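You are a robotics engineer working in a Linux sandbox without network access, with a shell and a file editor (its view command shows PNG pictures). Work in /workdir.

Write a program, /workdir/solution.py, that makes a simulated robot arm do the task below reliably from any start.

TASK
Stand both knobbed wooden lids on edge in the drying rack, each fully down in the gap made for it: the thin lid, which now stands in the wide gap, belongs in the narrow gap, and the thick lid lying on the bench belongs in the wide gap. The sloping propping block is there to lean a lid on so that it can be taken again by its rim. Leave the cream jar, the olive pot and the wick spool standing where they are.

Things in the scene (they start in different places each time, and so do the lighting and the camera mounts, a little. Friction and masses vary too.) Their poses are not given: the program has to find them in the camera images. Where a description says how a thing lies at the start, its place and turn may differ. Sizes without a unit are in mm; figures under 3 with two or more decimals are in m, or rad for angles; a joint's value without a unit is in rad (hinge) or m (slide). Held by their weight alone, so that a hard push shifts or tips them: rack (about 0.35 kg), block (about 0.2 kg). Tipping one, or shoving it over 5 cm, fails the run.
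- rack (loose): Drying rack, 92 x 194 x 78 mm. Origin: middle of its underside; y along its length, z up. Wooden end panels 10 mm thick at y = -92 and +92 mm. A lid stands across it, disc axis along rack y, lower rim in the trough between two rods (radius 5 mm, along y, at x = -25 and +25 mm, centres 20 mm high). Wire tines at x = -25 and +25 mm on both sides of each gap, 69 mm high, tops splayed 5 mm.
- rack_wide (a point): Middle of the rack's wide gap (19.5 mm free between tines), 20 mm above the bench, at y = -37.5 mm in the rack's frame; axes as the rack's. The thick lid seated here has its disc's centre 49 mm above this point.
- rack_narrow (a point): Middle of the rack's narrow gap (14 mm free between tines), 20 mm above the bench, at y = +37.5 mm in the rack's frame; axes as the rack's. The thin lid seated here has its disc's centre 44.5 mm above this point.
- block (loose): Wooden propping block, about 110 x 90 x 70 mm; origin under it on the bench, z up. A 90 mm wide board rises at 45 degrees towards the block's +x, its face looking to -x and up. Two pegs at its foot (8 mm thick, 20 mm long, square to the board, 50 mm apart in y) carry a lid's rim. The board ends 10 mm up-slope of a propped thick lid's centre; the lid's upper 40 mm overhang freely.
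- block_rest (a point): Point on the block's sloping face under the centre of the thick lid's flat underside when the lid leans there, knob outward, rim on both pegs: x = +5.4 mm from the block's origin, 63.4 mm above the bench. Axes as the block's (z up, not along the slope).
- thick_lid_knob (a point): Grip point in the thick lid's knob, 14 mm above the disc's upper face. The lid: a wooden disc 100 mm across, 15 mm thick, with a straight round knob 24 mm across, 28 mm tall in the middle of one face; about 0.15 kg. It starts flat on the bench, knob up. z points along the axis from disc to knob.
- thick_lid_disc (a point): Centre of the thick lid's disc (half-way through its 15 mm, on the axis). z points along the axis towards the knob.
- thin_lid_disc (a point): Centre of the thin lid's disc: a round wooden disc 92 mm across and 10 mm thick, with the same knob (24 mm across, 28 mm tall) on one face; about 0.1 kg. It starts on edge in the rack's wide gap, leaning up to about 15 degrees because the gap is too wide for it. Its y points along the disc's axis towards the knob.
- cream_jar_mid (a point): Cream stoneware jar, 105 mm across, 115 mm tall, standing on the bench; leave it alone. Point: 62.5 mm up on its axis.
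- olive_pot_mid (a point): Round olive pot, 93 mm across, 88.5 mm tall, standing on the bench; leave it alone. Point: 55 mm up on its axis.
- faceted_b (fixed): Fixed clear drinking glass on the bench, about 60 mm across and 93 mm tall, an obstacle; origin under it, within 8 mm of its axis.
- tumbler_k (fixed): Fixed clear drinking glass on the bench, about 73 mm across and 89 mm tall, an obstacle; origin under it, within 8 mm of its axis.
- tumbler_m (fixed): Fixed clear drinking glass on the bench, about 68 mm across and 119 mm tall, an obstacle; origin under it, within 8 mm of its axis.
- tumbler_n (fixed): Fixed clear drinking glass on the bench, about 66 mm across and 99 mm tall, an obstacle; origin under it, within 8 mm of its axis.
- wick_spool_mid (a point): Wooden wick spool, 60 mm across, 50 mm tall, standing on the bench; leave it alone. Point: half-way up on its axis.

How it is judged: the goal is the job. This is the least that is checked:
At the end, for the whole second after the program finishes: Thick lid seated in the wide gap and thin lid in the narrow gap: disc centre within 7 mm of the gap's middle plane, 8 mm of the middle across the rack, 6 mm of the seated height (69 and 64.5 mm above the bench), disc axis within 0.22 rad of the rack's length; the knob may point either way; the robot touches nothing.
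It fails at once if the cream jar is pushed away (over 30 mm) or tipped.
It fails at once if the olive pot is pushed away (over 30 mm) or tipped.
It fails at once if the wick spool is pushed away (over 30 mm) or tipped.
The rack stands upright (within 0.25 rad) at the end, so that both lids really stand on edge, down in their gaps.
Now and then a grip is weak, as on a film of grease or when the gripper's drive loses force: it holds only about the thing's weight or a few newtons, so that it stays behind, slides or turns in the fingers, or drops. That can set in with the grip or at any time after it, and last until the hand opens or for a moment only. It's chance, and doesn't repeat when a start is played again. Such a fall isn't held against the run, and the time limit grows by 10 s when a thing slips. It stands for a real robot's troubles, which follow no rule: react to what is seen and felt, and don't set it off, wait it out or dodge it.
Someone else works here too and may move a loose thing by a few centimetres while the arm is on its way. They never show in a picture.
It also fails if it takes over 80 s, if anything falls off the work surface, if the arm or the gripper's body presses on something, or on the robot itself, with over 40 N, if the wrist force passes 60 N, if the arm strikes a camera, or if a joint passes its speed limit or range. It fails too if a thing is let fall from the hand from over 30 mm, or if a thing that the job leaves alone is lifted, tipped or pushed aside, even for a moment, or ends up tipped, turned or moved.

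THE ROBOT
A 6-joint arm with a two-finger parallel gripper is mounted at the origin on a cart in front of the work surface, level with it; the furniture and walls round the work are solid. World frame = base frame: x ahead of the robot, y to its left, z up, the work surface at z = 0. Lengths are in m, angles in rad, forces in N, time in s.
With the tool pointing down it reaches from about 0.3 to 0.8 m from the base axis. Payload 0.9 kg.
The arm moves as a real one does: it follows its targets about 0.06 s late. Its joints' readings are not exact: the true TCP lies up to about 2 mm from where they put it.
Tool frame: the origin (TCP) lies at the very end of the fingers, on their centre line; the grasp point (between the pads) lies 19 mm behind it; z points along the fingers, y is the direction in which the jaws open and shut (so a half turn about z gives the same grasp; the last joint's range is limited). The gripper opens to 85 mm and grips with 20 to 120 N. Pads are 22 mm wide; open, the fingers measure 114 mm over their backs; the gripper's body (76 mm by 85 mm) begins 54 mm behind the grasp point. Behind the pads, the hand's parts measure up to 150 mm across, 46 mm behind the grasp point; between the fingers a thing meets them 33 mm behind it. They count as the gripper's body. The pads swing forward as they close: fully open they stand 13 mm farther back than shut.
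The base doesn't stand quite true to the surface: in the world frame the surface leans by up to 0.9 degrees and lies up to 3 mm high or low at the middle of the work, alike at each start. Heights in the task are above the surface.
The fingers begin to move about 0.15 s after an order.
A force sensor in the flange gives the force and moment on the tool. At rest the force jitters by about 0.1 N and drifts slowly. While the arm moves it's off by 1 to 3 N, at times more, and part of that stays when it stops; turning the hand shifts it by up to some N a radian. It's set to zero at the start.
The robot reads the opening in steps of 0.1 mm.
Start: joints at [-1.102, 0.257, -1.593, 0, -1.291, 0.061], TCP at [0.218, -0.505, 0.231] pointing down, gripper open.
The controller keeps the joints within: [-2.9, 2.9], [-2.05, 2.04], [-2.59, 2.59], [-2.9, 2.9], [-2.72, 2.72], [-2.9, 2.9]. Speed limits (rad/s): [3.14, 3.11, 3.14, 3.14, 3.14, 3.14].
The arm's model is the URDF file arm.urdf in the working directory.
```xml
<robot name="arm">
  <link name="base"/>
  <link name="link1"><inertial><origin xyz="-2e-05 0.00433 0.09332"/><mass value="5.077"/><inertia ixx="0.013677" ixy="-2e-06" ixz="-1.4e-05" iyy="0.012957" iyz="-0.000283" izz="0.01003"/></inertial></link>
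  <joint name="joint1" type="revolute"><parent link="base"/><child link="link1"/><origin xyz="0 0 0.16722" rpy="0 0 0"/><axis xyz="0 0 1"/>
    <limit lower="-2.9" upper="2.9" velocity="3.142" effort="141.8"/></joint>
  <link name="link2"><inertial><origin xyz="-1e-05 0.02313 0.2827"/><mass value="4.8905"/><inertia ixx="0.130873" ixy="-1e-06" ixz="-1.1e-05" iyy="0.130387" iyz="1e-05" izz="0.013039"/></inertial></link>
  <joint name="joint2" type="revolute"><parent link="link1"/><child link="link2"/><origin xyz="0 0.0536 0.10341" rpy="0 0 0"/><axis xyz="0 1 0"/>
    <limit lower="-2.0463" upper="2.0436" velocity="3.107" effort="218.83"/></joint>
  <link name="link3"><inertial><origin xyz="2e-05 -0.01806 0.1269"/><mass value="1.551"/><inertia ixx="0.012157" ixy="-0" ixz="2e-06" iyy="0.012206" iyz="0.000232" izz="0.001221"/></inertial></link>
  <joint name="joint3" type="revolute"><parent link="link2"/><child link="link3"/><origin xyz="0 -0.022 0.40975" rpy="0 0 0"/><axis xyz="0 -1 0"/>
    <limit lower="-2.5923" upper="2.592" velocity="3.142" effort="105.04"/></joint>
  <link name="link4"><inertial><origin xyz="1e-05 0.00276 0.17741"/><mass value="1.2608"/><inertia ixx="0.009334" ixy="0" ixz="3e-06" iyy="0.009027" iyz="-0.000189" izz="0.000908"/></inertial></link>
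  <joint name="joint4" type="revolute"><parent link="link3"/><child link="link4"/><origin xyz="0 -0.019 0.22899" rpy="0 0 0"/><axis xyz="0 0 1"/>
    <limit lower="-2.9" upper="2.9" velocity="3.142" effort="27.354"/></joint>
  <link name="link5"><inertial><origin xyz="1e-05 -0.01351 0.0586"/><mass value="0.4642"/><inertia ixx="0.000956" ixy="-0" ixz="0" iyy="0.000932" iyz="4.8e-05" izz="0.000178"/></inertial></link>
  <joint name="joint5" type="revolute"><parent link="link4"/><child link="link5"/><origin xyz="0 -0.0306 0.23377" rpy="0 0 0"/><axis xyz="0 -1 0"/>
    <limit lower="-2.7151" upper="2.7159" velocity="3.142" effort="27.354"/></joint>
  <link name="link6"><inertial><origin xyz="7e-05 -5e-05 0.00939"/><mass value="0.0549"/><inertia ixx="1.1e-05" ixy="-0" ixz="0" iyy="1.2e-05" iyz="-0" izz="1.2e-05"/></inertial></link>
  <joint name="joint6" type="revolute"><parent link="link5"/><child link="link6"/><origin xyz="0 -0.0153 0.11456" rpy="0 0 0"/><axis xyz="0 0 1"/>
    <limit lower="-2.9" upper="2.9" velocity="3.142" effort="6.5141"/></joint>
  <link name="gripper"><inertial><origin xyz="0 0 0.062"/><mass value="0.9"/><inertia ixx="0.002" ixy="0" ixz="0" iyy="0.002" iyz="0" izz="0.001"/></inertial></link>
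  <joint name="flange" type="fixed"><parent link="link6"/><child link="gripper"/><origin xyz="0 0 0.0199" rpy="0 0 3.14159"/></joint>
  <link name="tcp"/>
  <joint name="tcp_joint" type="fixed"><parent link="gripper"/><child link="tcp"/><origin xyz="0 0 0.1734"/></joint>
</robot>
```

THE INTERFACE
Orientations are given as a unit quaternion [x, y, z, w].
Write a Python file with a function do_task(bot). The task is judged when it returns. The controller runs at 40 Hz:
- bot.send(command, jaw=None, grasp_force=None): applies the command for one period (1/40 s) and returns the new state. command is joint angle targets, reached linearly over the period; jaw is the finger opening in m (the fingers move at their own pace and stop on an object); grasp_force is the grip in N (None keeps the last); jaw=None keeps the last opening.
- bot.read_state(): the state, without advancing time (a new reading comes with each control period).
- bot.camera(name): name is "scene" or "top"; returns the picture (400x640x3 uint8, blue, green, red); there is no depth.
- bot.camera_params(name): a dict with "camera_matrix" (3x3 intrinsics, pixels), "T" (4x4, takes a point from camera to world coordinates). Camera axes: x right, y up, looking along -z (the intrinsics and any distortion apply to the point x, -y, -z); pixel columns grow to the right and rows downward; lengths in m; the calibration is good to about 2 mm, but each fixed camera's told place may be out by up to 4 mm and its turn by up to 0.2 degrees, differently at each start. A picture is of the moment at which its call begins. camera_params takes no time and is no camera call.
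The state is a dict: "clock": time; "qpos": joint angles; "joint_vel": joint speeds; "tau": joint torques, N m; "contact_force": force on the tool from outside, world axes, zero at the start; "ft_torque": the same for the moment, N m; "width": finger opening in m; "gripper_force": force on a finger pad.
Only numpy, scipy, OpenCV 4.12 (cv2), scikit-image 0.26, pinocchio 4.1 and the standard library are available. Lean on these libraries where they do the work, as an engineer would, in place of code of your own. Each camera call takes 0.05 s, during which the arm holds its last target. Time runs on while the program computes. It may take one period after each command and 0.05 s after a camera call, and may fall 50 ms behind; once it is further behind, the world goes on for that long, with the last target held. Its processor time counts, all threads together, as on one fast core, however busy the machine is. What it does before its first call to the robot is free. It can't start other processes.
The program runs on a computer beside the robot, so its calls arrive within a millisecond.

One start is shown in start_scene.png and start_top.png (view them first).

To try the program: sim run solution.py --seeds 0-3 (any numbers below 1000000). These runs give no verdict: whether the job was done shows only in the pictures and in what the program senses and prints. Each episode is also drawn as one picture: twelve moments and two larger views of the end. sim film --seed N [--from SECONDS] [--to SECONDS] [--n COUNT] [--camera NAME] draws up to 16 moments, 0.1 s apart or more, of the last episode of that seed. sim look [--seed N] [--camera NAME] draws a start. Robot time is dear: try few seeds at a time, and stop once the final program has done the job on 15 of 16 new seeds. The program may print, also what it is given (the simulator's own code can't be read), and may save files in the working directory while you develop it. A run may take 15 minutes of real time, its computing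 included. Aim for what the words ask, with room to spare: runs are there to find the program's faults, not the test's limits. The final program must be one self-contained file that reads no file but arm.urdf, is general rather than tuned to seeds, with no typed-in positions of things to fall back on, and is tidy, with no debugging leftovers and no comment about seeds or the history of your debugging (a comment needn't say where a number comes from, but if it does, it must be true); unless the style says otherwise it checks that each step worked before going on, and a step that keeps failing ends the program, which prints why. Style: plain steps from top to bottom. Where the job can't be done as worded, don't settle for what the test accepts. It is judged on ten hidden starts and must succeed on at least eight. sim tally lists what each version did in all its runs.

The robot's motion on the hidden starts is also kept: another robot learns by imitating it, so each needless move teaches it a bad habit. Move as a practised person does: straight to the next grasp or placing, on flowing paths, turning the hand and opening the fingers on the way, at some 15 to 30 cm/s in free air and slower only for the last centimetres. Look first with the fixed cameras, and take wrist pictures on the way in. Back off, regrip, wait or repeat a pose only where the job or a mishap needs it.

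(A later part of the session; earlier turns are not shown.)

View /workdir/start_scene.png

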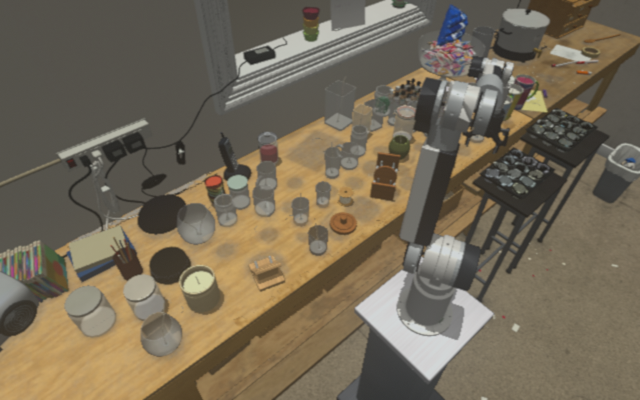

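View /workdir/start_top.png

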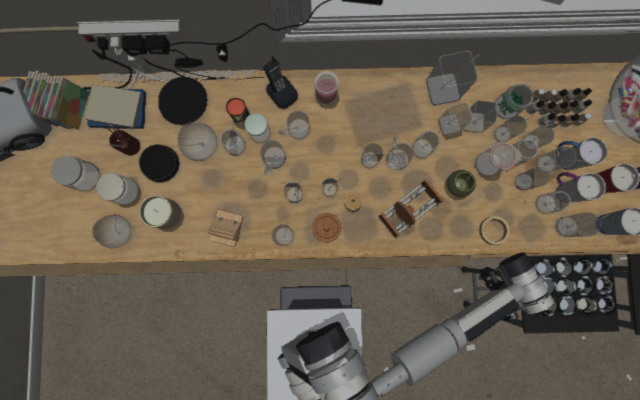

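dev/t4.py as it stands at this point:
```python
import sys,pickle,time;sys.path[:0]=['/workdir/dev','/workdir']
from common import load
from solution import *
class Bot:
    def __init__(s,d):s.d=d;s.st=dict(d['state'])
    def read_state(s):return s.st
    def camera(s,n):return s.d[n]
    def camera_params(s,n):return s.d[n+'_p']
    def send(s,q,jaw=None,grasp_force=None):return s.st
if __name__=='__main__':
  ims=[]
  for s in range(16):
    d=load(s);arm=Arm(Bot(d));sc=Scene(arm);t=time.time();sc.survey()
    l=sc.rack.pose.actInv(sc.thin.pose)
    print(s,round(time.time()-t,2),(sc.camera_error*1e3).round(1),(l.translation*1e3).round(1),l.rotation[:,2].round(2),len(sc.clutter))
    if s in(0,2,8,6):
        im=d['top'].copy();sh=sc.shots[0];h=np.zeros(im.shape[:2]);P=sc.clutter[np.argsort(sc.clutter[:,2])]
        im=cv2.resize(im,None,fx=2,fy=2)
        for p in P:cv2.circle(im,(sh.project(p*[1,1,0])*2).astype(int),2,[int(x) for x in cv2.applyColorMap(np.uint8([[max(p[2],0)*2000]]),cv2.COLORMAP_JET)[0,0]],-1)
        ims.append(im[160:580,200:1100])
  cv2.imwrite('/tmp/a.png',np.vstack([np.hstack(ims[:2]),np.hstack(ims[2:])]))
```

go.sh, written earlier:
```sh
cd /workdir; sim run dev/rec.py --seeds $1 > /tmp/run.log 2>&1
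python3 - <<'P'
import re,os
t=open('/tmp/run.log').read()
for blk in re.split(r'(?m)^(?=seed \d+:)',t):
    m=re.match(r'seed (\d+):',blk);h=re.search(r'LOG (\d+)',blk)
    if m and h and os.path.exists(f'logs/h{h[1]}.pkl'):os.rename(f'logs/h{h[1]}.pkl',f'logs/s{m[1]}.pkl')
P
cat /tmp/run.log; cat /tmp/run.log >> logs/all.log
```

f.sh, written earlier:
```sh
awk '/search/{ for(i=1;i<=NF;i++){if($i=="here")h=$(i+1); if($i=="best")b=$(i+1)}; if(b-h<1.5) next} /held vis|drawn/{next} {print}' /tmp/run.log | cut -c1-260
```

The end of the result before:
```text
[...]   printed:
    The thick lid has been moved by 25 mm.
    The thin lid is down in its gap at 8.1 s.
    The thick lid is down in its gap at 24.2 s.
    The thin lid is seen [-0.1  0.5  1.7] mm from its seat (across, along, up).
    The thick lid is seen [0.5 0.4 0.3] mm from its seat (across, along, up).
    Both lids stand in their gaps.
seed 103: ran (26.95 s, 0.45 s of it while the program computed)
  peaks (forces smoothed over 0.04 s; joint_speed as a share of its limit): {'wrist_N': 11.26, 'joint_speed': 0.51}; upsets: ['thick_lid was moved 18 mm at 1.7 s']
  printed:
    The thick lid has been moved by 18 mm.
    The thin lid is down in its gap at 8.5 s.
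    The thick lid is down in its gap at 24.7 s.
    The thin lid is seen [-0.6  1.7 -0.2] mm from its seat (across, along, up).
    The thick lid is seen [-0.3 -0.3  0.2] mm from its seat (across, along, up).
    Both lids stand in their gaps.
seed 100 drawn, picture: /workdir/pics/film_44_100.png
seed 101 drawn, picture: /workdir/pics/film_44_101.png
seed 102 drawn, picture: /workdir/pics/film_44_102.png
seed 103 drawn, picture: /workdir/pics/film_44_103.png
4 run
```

```bash
cd /workdir && sim tally | tail -3; python3 -c "
import cv2,numpy as np
ims=[cv2.imread(f'pics/film_44_{s}.png') for s in range(100,104)];print(ims[0].shape)
cv2.imwrite('/tmp/a.png',np.vstack([i[675:] for i in ims]))"
```

View /tmp/a.png

```text
version 4, dev/rec.py: 15 runs, on seeds 0-11; peak wrist force 31 N, highest fall 0 mm, largest shift of a thing to be left alone 15 mm
version 5, dev/inj.py: 8 runs, on seeds 0-7; peak wrist force 18 N, highest fall 727 mm, largest shift of a thing to be left alone 24 mm
version 6, solution.py as it stands: 4 runs, on seeds 100-103; peak wrist force 11 N, highest fall 0 mm, largest shift of a thing to be left alone 1 mm
(1125, 1200, 3)
```

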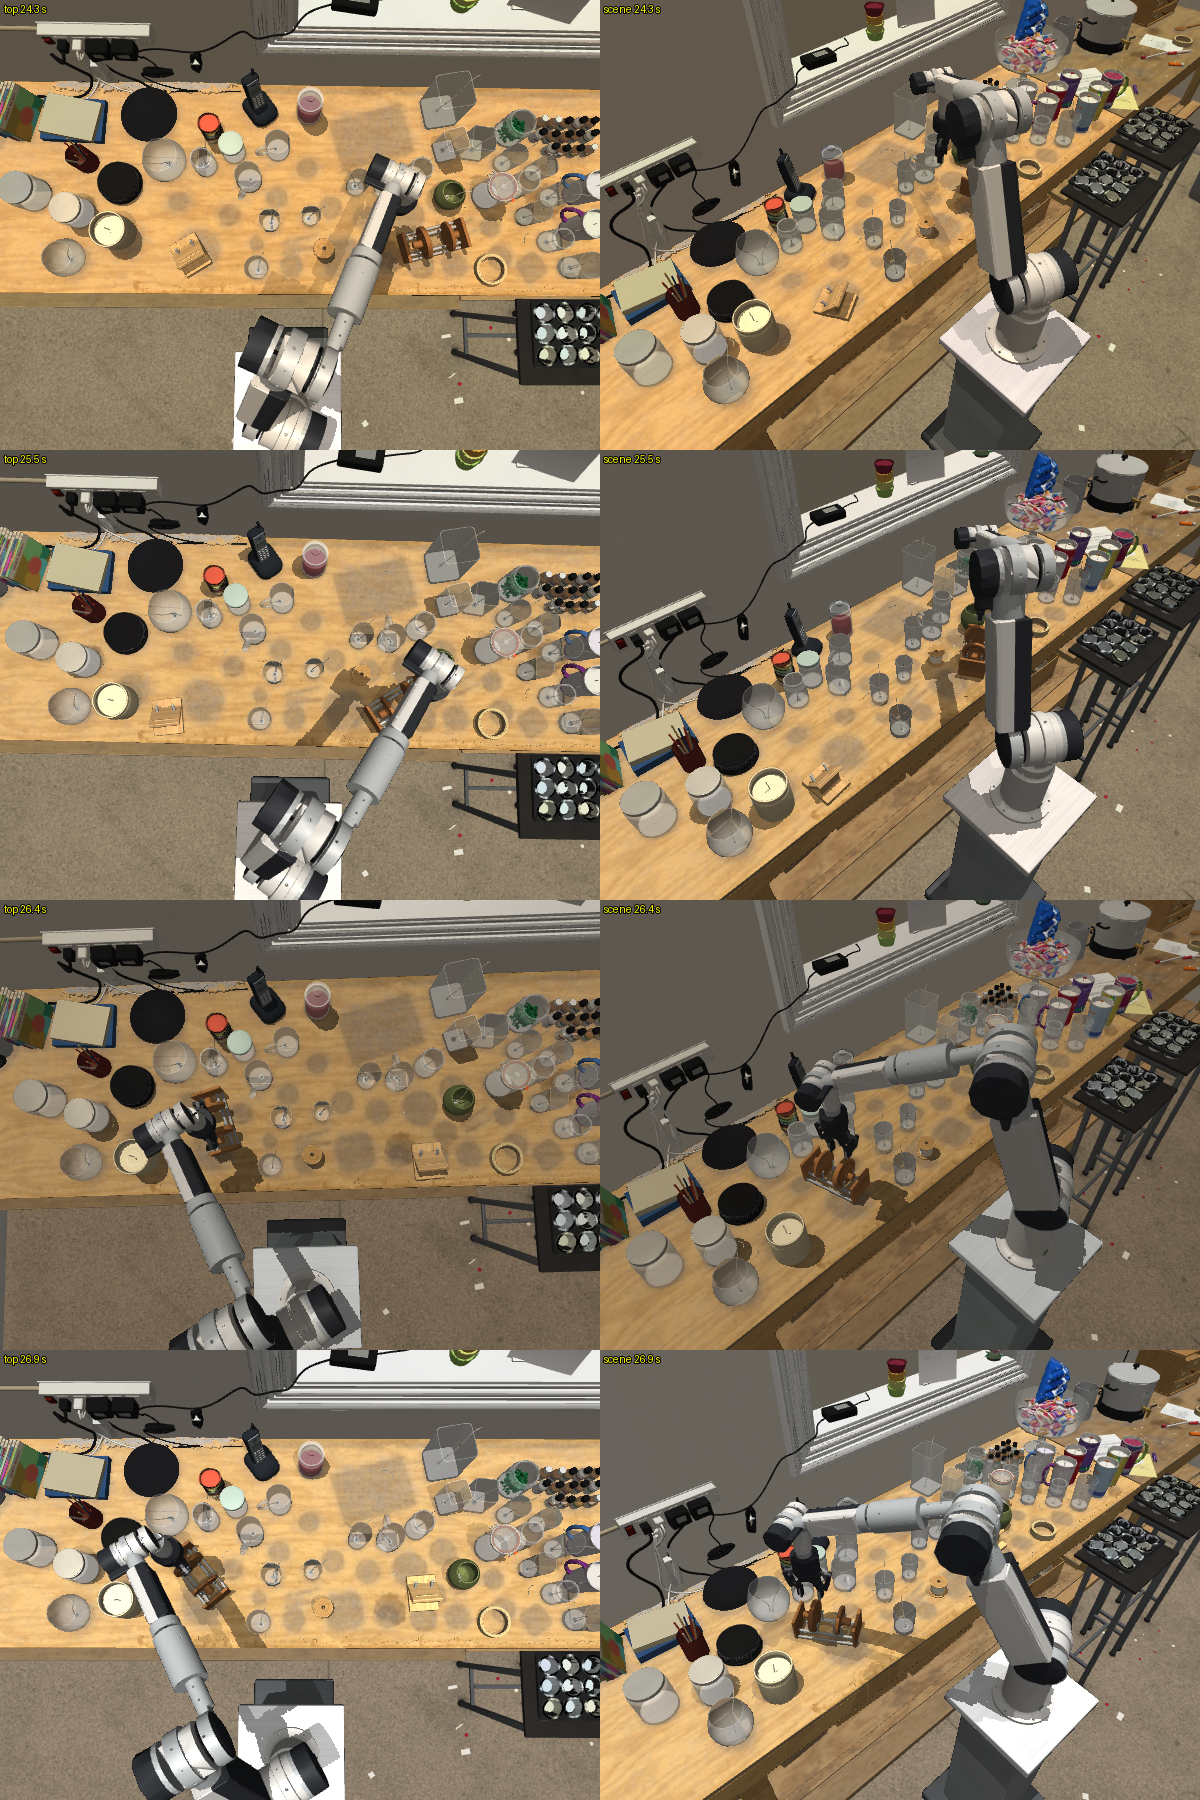

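```bash
cd /workdir && python3 dev/t4.py | awk '{print $1, $(NF-3),$(NF-2),$(NF-1)}' | tr '\n' ';'; grep -E "check th" logs/all.log | sed -E 's/.*check (th[a-z]+) lid.*axis (\[[^]]*\]).*/\1 \2/' | paste - - ; sim film --seed 101 --from 22.2 --to 25.4 --n 4 --camera top;  sim film --seed 101 --from 22.2 --to 25.4 --n 4 --camera scene
```

```text
0 0.03 0.96 -0.29];1 [-0. 0.97 -0.25];2 0.02 0.98 -0.19];3 [-0.01 0.98 -0.19];4 0. 0.96 -0.26];5 0. 0.99 -0.15];6 [-0.01 0.99 -0.17];7 [-0.01 0.98 -0.19];8 0.01 0.98 -0.19];9 [-0.01 0.97 -0.23];10 [-0. 0.95 -0.32];11 [-0.01 0.99 -0.17];12 0.02 0.98 -0.22];13 [-0.01 0.99 -0.15];14 [-0.01 0.99 -0.15];15 [-0.01 0.98 -0.17];thin [-0.    1.   -0.09]	thick [ 0.01 -1.   -0.02]
thin [-0.01  1.   -0.07]	thick [-0.01 -1.   -0.  ]
thin [-0.01  1.    0.  ]	thick [ 0.05 -1.   -0.02]
thin [ 0.02  1.   -0.05]	thick [ 0. -1.  0.]
thin [-0.04  1.   -0.01]	thick [-0.   -1.   -0.01]
thin [0.05 1.   0.05]	thick [ 0.    1.   -0.01]
thin [ 0.03  1.   -0.  ]	thick [-0.06 -1.   -0.01]
thin [ 0.    1.   -0.04]	thick [ 0.   -1.   -0.01]
thin [ 0.02  1.   -0.02]	thick [ 0.01 -1.    0.01]
thin [ 0.01  1.   -0.03]	thick [0.02 1.   0.  ]
thin [-0.    0.99 -0.11]	thick [ 0.   -1.   -0.02]
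thin [ 0.02  0.99 -0.13]	thick [ 0.03  1.   -0.  ]
thin [-0.02  1.   -0.07]	thick [-0.01 -1.    0.  ]
thin [-0.  1.  0.]	thick [ 0. -1. -0.]
thin [-0.04  0.99 -0.09]	thick [-0. -1. -0.]
picture: /workdir/pics/part_3_101.png
picture: /workdir/pics/part_4_101.png
```

View /workdir/pics/film_44_101.png

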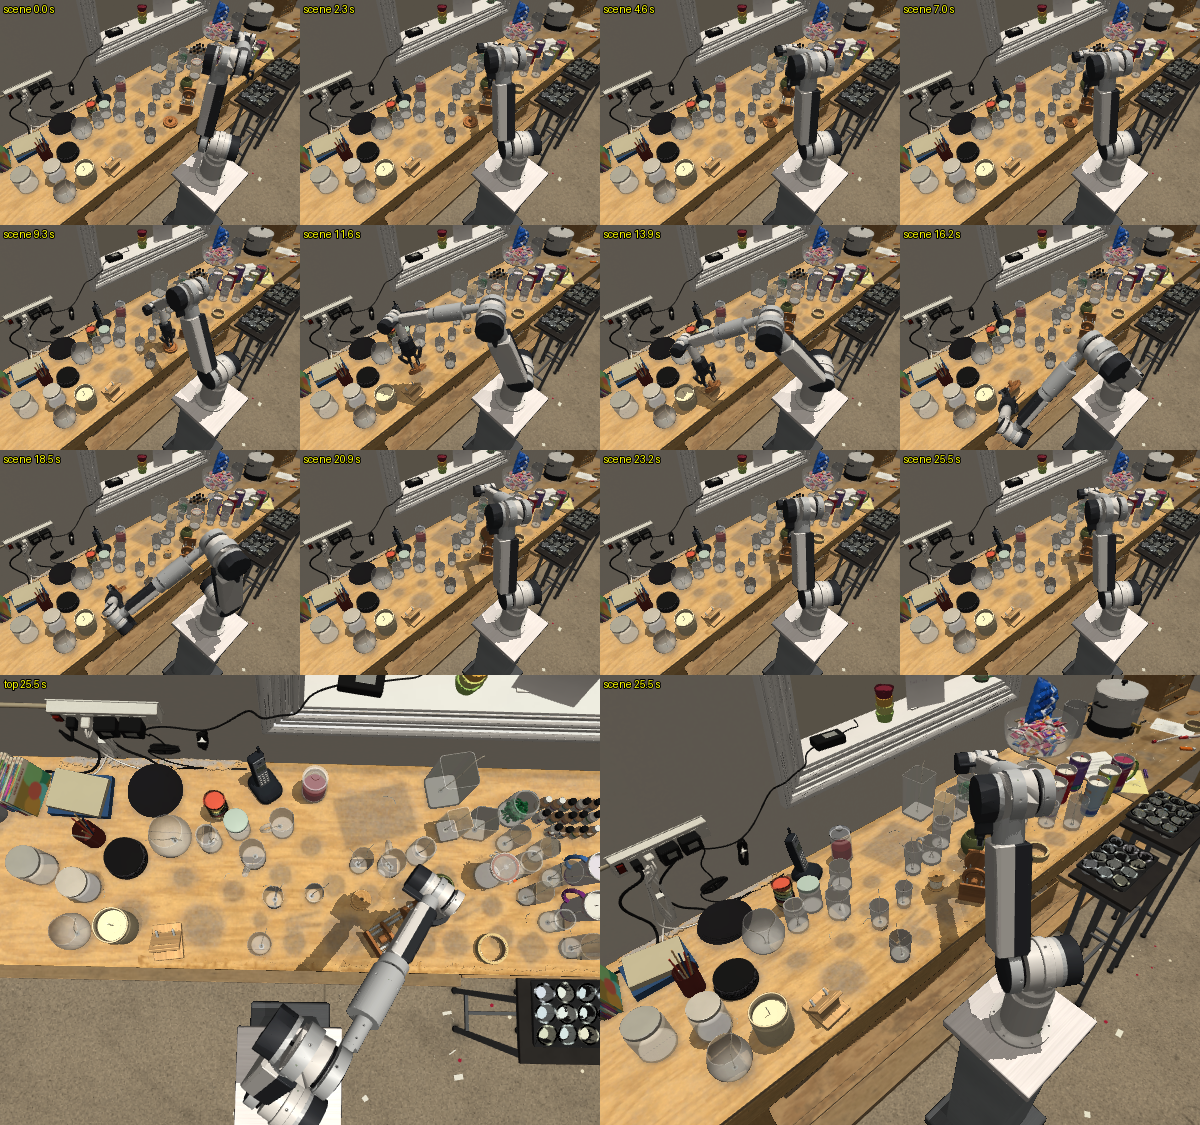

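```bash
cd /workdir && sim run solution.py --seeds 104-109 2>&1 | tee -a logs/final.log; sim tally | tail -1
```

```text
seed 104: ran (24.77 s, 0.37 s of it while the program computed)
  peaks (forces smoothed over 0.04 s; joint_speed as a share of its limit): {'wrist_N': 10.05, 'joint_speed': 0.49}
  printed:
    The thin lid is down in its gap at 6.2 s.
    The thick lid is down in its gap at 22.3 s.
    The thin lid is seen [-0.9  1.7 -1.2] mm from its seat (across, along, up).
    The thick lid is seen [-1.4 -1.2  2.8] mm from its seat (across, along, up).
    Both lids stand in their gaps.
seed 105: ran (28.01 s, 0.51 s of it while the program computed)
  peaks (forces smoothed over 0.04 s; joint_speed as a share of its limit): {'wrist_N': 11.28, 'joint_speed': 0.5}; upsets: ['thick_lid was moved 29 mm at 10.1 s']
  printed:
    The thin lid is down in its gap at 8.1 s.
    The thick lid has been moved by 29 mm.
    The thick lid is down in its gap at 25.8 s.
    The thin lid is seen [-0.9  2.5  1. ] mm from its seat (across, along, up).
    The thick lid is seen [-0.2 -0.6  1.2] mm from its seat (across, along, up).
    Both lids stand in their gaps.
seed 106: ran (25.12 s, 0.5 s of it while the program computed)
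  peaks (forces smoothed over 0.04 s; joint_speed as a share of its limit): {'wrist_N': 10.82, 'joint_speed': 0.49}
  printed:
    The thin lid is down in its gap at 6.1 s.
    The thick lid is down in its gap at 22.6 s.
    The thin lid is seen [-0.6  0.9 -1.1] mm from its seat (across, along, up).
    The thick lid is seen [-0.1  0.2 -2.1] mm from its seat (across, along, up).
    Both lids stand in their gaps.
seed 107: ran (34.08 s, 2.15 s of it while the program computed)
  peaks (forces smoothed over 0.04 s; joint_speed as a share of its limit): {'wrist_N': 23.4, 'joint_speed': 0.5}
  printed:
    Mishap at 3.1 s: the hand struck something on reaching for the thin lid.
    Mishap at 6.6 s: the hand struck something on reaching for the thin lid.
    Mishap at 10.1 s: the hand struck something on reaching for the thin lid.
    The thin lid is down in its gap at 17.3 s.
    The thick lid is down in its gap at 31.8 s.
    The thin lid is seen [-1.8  2.2 -1.8] mm from its seat (across, along, up).
    The thick lid is seen [ 0.4 -0.2  0.9] mm from its seat (across, along, up).
    Both lids stand in their gaps.
seed 108: ran (26.28 s, 0.48 s of it while the program computed)
  peaks (forces smoothed over 0.04 s; joint_speed as a share of its limit): {'wrist_N': 12.29, 'joint_speed': 0.51}; upsets: ['thick_lid was moved 27 mm at 1.7 s']
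  printed:
    The thick lid has been moved by 26 mm.
    The thin lid is down in its gap at 8.2 s.
    The thick lid is down in its gap at 24.0 s.
    The thin lid is seen [ 0.8  2.5 -2.9] mm from its seat (across, along, up).
    The thick lid is seen [ 0.4 -0.3  0.7] mm from its seat (across, along, up).
    Both lids stand in their gaps.
seed 109: ran (25.31 s, 0.51 s of it while the program computed)
  peaks (forces smoothed over 0.04 s; joint_speed as a share of its limit): {'wrist_N': 11.29, 'joint_speed': 0.49}
  printed:
    The thin lid is down in its gap at 6.3 s.
    The thick lid is down in its gap at 23.0 s.
    The thin lid is seen [ 0.3 -0.3 -0.3] mm from its seat (across, along, up).
    The thick lid is seen [-0.8 -1.2  1.5] mm from its seat (across, along, up).
    Both lids stand in their gaps.
seed 104 drawn, picture: /workdir/pics/film_50_104.png
seed 105 drawn, picture: /workdir/pics/film_50_105.png
seed 106 drawn, picture: /workdir/pics/film_50_106.png
seed 107 drawn, picture: /workdir/pics/film_50_107.png
seed 108 drawn, picture: /workdir/pics/film_50_108.png
seed 109 drawn, picture: /workdir/pics/film_50_109.png
6 run
version 6, solution.py as it stands: 10 runs, on seeds 100-109; peak wrist force 23 N, highest fall 0 mm, largest shift of a thing to be left alone 4 mm
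```

```bash
cd /workdir && sim film --seed 107 --from 0 --to 14 --n 12 --camera top; sed "s#/workdir/solution.py#/workdir/dev/solution_dev.py#" dev/rec.py > dev/rec2.py; cat dev/cap.py; cat dev/show.py
```

View /workdir/pics/film_50_107.png

```text
picture: /workdir/pics/part_5_107.png
import numpy as np, pickle, os, time
def do_task(bot):
    d={'state':bot.read_state()}
    for n in ('top','scene'):
        d[n]=bot.camera(n); d[n+'_p']=bot.camera_params(n)
    d['top2']=bot.camera('top')
    h=int(d['top'].astype(int).sum())
    pickle.dump(d,open(f'/workdir/data/c{h}.pkl','wb'))
    print('H',h)
import sys,pickle;sys.path.insert(0,'/workdir')
from solution import *
rows=[]
for seed in sys.argv[1:]:
  log,pics=pickle.load(open(f'logs/s{seed}.pkl','rb'))
  for cam in CAMERAS:
    row=[]
    for n,im,p,st in [x for x in pics if x[0]==cam][int(__import__("os").environ.get("A",1)):][:7]:
        sh=Shot(im,p,np.zeros(6),st);u,v=sh.project(sh.tool.translation-Z*.05).astype(int)
        c=lambda a:cv2.resize(cv2.getRectSubPix(a,(90,90),(float(u),float(v))),None,fx=3,fy=3,interpolation=cv2.INTER_CUBIC)
        a=c(im);m=c(sh.in_sight*255)>128
        cv2.drawContours(a,cv2.findContours(np.uint8(m),cv2.RETR_LIST,1)[0],-1,(255,255,0),1);cv2.putText(a,f"{seed} {st['clock']:.1f}",(3,14),0,.5,(0,255,255));row.append(a)
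    row+=[row[0]*0]*(7-len(row));rows.append(np.hstack(row))
cv2.imwrite('/tmp/a.png',np.vstack(rows))
```

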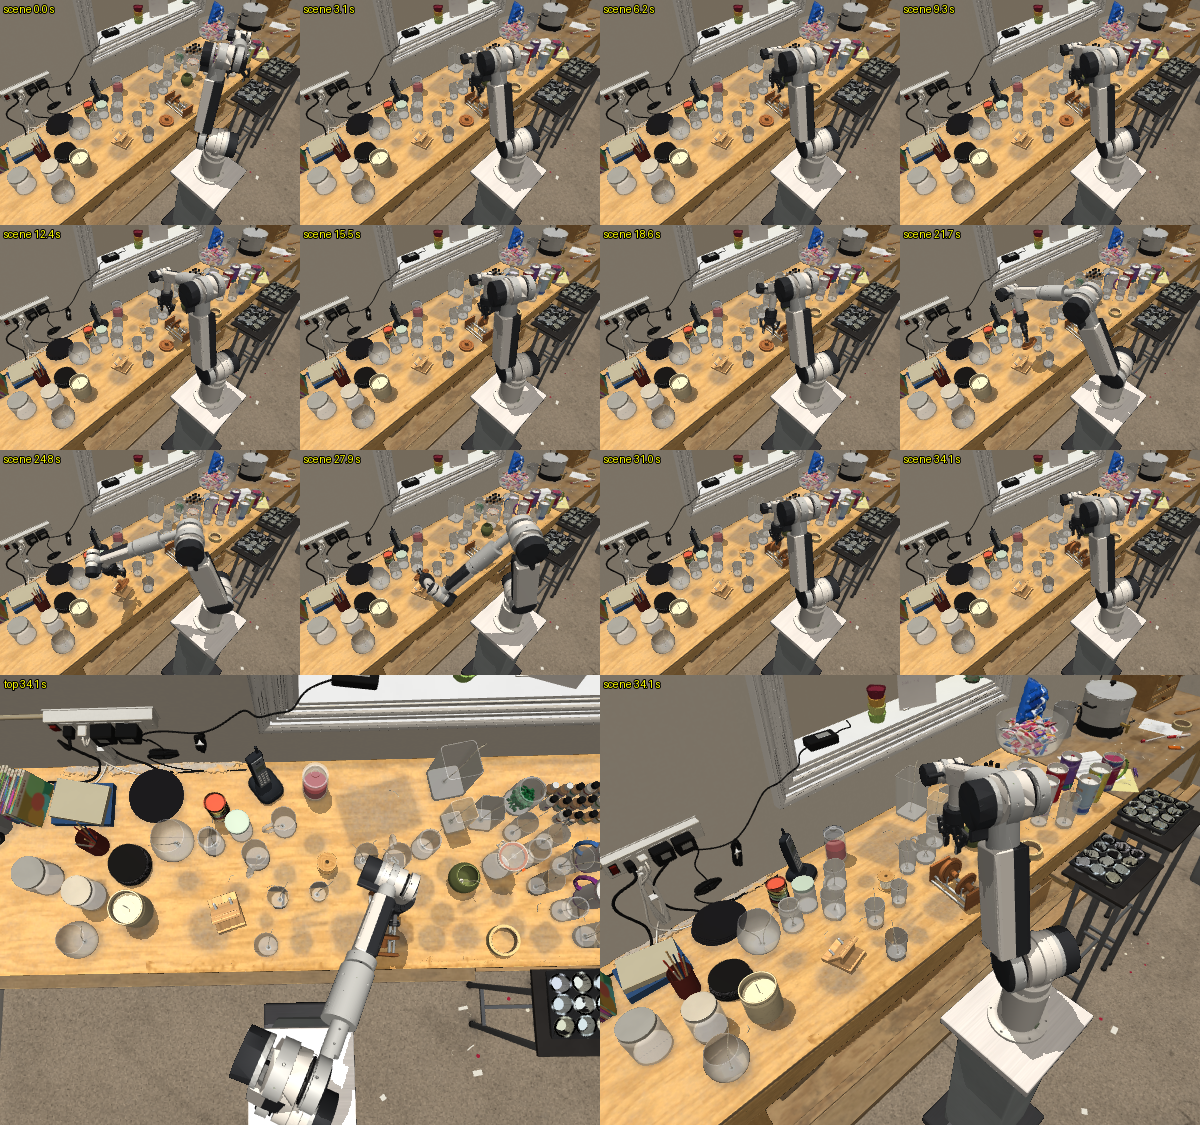

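```bash
cd /workdir && sh dev/go.sh 107 dev/rec2.py >/dev/null; sh dev/f.sh; cat dev/tr.py; python3 dev/tr.py 107 2.2 3.4 1
```

```text
seed 107: ran (29.92 s, 1.07 s of it while the program computed)
  peaks (forces smoothed over 0.04 s; joint_speed as a share of its limit): {'wrist_N': 23.34, 'joint_speed': 0.5}
  printed:
        chose q [-0.42  0.43 -1.71  0.   -0.99  1.24] spare 62 room 16 tilt 0
        refine rack: [-0.2 -0.1 -0. ] turn [ 0. -0.  0.] vis [0.07 0.92] t=2.14
    Mishap at 2.8 s: the hand struck something on reaching for the thin lid.
        lost thin lid: [30, 60, 21] at [ 0.489 -0.262  0.061] axis [-0.94  0.08 -0.32] gap -37.5 red 0.89
        chose q [-0.43  0.43 -1.71  0.   -0.99  1.24] spare 62 room 16 tilt 0
        refine rack: [-0.4 -0.4 -0. ] turn [ 0.  -0.  -0.3] vis [0.26 0.92] t=5.41
    Mishap at 6.1 s: the hand struck something on reaching for the thin lid.
        lost thin lid: [32, 7, -2] at [ 0.492 -0.262  0.061] axis [-0.96  0.12 -0.26] gap -37.5 red 0.91
        chose q [-0.43  0.43 -1.71  0.   -0.99  1.24] spare 63 room 16 tilt 0
        refine rack: [-1.4 -0.1  0. ] turn [-0.  -0.   0.2] vis [0.28 0.91] t=8.90
        grip: width 9.4 force 30.1 push [ 0.1 -0.1 -0.5] t=10.12
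        chose q [-0.48  0.29 -1.91  0.   -0.94  1.19] spare 100 room 24 tilt 0
        held: shift [ 1.8 -2.2 -0. ] turn 0.5
        refine rack: [-0.   0.1  0. ] turn [-0.  -0.   0.3] vis [0.06 0.99] t=11.38
        set down: short -0.2 push [-0.1  1.4 13.5] t=12.85
    The thin lid is down in its gap at 13.2 s.
        chose q [-0.34  0.49 -1.83  0.28 -1.13  0.55] spare 39 room 20 tilt 22
        refine thick lid: [-1.5 -0.1 -0. ] turn [0. 0. 0.] vis [0.87 1.  ] t=14.40
        grip: width 22.9 force 25.3 push [-0.7 -2.1  9.4] t=15.65
        chose q [ 0.35  0.73 -1.33  0.21 -1.53  2.67] spare 55 room 19 tilt 28
        held: shift [ 0.2 -0.5 -1.5] turn 1.0
        set down: short 4.6 push [ 3.   2.6 15.1] t=19.27
        chose q [ 0.91  0.38 -2.25 -1.41 -0.94  0.44] spare 91 room 10 tilt 55
        refine thick lid: [ 0.9  0.6 -1.9] turn [ 0.6 -0.2 -0.5] vis [1.   0.53] t=21.75
        grip: width 14.6 force 29.8 push [-0.4 -0.3 -0.1] t=23.07
        chose q [-0.43  0.42 -1.71  0.   -1.    1.23] spare 69 room 24 tilt 0
        held: shift [-6.6 -0.7  0. ] turn 0.8
        refine rack: [-0.2  0.1  0. ] turn [ 0.   0.  -0.3] vis [0.29 0.93] t=25.95
        set down: short 1.6 push [-1.1  2.3 12.2] t=27.30
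    The thick lid is down in its gap at 27.6 s.
        check thin lid: [-1.5 39.8 62.8] axis [-0.02  1.   -0.01] red 0.842513382434845
        check thick lid: [  0.6 -37.3  70. ] axis [-0.03  1.    0.  ] red 0.9444444179534912
    Both lids stand in their gaps.
    LOG 66483466
1 run
import sys,pickle;sys.path.insert(0,'/workdir')
from solution import *
np.set_printoptions(suppress=True,linewidth=200)
log,pics=pickle.load(open(f'logs/s{sys.argv[1]}.pkl','rb'));a,b=map(float,sys.argv[2:4]);k=int(sys.argv[4]) if len(sys.argv)>4 else 1
for q,jaw,s in [l for l in log if a<=l[2]['clock']<=b][::k]:
    print(f"{s['clock']:.3f}",(tool_pose(s['qpos']).translation*1e3).round(1),((tool_pose(q).translation-tool_pose(s['qpos']).translation)*1e3).round(1),s['contact_force'].round(1),s['ft_torque'].round(2),round(s['width']*1e3,1),round(s['gripper_force'],1))
2.217 [ 498.5 -262.9  147.8] [-0.7  1.5 -6. ] [-1.4  0.4  0.9] [ 0.02 -0.03  0.06] 56.0 0.0
2.242 [ 499.1 -263.   145.9] [-1.4  1.7 -6.1] [-1.5 -0.   1.4] [ 0.   -0.04  0.07] 56.0 0.0
2.267 [ 499.4 -263.1  143.8] [-1.6  1.7 -6.1] [-1.4  0.3  1.1] [ 0.02 -0.03  0.07] 56.0 0.0
2.292 [ 499.4 -263.   141.7] [-1.6  1.6 -5.9] [-1.2  0.3  1.3] [ 0.03 -0.02  0.06] 56.0 0.0
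2.317 [ 499.2 -262.9  139.4] [-1.5  1.5 -5.6] [-1.3  0.6  0.5] [ 0.03 -0.01  0.05] 56.0 0.0
2.342 [ 499.  -262.7  137.2] [-1.3  1.4 -5.4] [-1.2  0.5  0.6] [ 0.04 -0.    0.06] 56.0 0.0
2.367 [ 498.8 -262.6  134.9] [-1.1  1.2 -5.1] [-1.2  0.   0.6] [0.04 0.01 0.06] 56.0 0.0
2.392 [ 498.6 -262.5  132.7] [-0.9  1.1 -4.9] [-0.8  0.1  0.3] [0.03 0.01 0.05] 56.0 0.0
2.417 [ 498.4 -262.4  130.5] [-0.7  1.  -4.7] [-1.2 -1.1  0.3] [0.03 0.   0.06] 56.0 0.0
2.442 [ 498.3 -262.3  128.4] [-0.6  0.9 -4.6] [-1.3 -0.1  0.8] [0.02 0.   0.06] 56.0 0.0
2.467 [ 498.2 -262.3  126.2] [-0.5  0.8 -4.5] [-0.7 -0.6  0.4] [ 0.02 -0.    0.06] 56.0 0.0
2.492 [ 498.1 -262.2  124.1] [-0.4  0.8 -4.3] [-1.2 -0.5  0.4] [0.03 0.01 0.05] 56.0 0.0
2.517 [ 498.  -262.2  122. ] [-0.4  0.7 -4.2] [-1.3 -0.7  0. ] [0.02 0.   0.06] 56.0 0.0
2.542 [ 497.9 -262.1  119.9] [-0.3  0.7 -4.2] [-1.  -0.8  0.3] [0.02 0.   0.05] 56.0 0.0
2.567 [ 497.9 -262.   117.9] [-0.2  0.6 -4.1] [-0.4 -0.5  0. ] [0.03 0.02 0.04] 56.0 0.0
2.592 [ 497.8 -262.   115.8] [-0.2  0.5 -4. ] [-1.4 -0.3 -0.1] [ 0.02 -0.01  0.06] 56.0 0.0
2.617 [ 497.8 -261.9  113.7] [-0.2  0.4 -3.9] [-1.7 -0.5 -0.1] [ 0.03 -0.01  0.07] 56.0 0.0
2.642 [ 497.8 -261.8  111.7] [-0.2  0.4 -3.9] [-1.2 -0.5  0.3] [ 0.03 -0.01  0.07] 56.0 0.0
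2.667 [ 497.8 -261.7  109.6] [-0.2  0.3 -3.8] [-1.3 -0.4  0.5] [ 0.03 -0.    0.05] 56.0 0.0
2.692 [ 497.8 -261.7  107.6] [-0.2  0.2 -3.8] [-1.5 -0.7  1.2] [0.04 0.01 0.07] 56.0 0.0
2.717 [ 497.8 -261.6  105.5] [-0.1  0.2 -3.8] [-1.5  0.2  0.8] [ 0.03 -0.    0.06] 56.0 0.0
2.742 [ 497.8 -261.6  103.5] [-0.1  0.1 -3.7] [-1.3 -0.1  1. ] [ 0.03 -0.    0.06] 56.0 0.0
2.767 [ 497.8 -261.6  101.5] [-0.1  0.1 -3.7] [-1.2 -0.1  0.5] [ 0.02 -0.01  0.07] 56.0 0.0
2.792 [ 497.8 -261.6   99.5] [-0.1  0.1 -3.6] [-1.4 -0.2  0.2] [ 0.02 -0.    0.06] 56.0 0.0
2.817 [ 497.6 -261.5   97.7] [ 0.1  0.1 -3.6] [-5.4 -0.3 16.8] [0.19 1.38 0.08] 56.0 9.3
2.842 [ 497.2 -261.4   96.6] [ 0.4 -0.1  1.1] [-8.8 -0.5 32.2] [0.22 2.47 0.07] 56.0 17.0
2.867 [ 497.1 -261.4   96.3] [ 0.5 -0.2  1.4] [-6.6 -1.2 24.9] [0.04 1.81 0.09] 56.0 12.9
2.892 [ 497.1 -261.3   96.4] [ 0.5 -0.2  1.6] [-5.6 -1.1 23.3] [0.08 1.61 0.08] 56.0 11.7
2.917 [ 497.  -261.3   96.4] [ 0.6 -0.2  1.9] [-5.2 -0.9 21.5] [0.06 1.49 0.08] 56.0 10.8
2.942 [ 497.  -261.3   96.4] [ 0.6 -0.2  2.4] [-4.8 -1.2 20.5] [0.03 1.35 0.08] 56.0 10.1
2.967 [ 497.  -261.3   96.5] [ 0.7 -0.3  3.2] [-4.1 -1.3 18.3] [-0.05  1.12  0.08] 56.0 8.9
2.992 [ 496.9 -261.2   96.6] [ 0.7 -0.3  4.2] [-2.5 -1.7 14.5] [-0.09  0.78  0.09] 56.0 7.1
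3.017 [ 496.8 -261.2   96.9] [ 0.8 -0.4  5.5] [-0.9 -1.1  9.5] [-0.07  0.32  0.08] 56.0 4.6
3.042 [ 496.7 -261.1   97.3] [ 1.  -0.5  6.9] [ 0.7 -0.8  4.2] [-0.05 -0.14  0.06] 56.0 1.8
3.067 [ 496.4 -261.    97.9] [ 1.3 -0.6  8.4] [ 0.2 -0.4  0.3] [-0.01 -0.06  0.05] 56.0 0.1
3.092 [ 495.8 -260.7   98.9] [ 2.  -0.9  9.9] [-0.3 -0.8 -1. ] [-0.   -0.03  0.06] 56.0 0.0
3.117 [ 495.1 -260.4  100.4] [ 2.6 -1.2 11.3] [-1.2 -0.5 -1.2] [0.01 0.   0.06] 56.0 0.0
3.142 [ 494.7 -260.2  102.6] [ 3.1 -1.3 12.4] [-1.2 -0.5 -0.8] [-0.   -0.    0.05] 56.0 0.0
3.167 [ 494.7 -260.2  105.6] [ 3.2 -1.2 13.1] [-1.7 -0.4 -0.8] [ 0.   -0.01  0.06] 56.0 0.0
3.192 [ 494.9 -260.2  109.2] [ 3.2 -0.8 13.5] [-1.  -0.4 -0.3] [-0.01 -0.02  0.06] 56.0 0.0
3.217 [ 495.3 -260.2  113.4] [ 3.  -0.1 13.5] [-1.1 -0.5  0. ] [-0.04 -0.03  0.05] 56.0 0.0
3.242 [ 495.9 -260.1  118. ] [ 2.8  0.7 13.4] [-1.5 -0.4 -1.3] [-0.05 -0.04  0.07] 56.0 0.0
3.267 [ 496.6 -259.7  123. ] [ 2.7  1.7 12.9] [-1.2 -0.7 -0.8] [-0.04 -0.02  0.06] 56.0 0.0
3.292 [ 497.3 -259.   128.2] [ 2.7  2.8 12.3] [-2.  -0.8 -1.1] [-0.06 -0.02  0.06] 56.0 0.0
3.317 [ 498.2 -257.9  133.5] [ 2.8  4.  11.5] [-1.3  0.  -0.6] [-0.06 -0.01  0.07] 56.0 0.0
3.342 [ 499.2 -256.3  138.8] [ 2.9  5.3 10.5] [-0.9 -0.3  0.8] [-0.05 -0.    0.06] 56.0 0.0
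3.367 [ 500.3 -254.2  143.9] [3.1 6.5 9.5] [-1.3 -1.6 -0.2] [-0.05 -0.    0.08] 56.0 0.0
3.392 [ 501.6 -251.5  148.8] [3.3 7.7 8.5] [-1.7 -1.1 -0.4] [-0.05  0.01  0.07] 56.0 0.0
```

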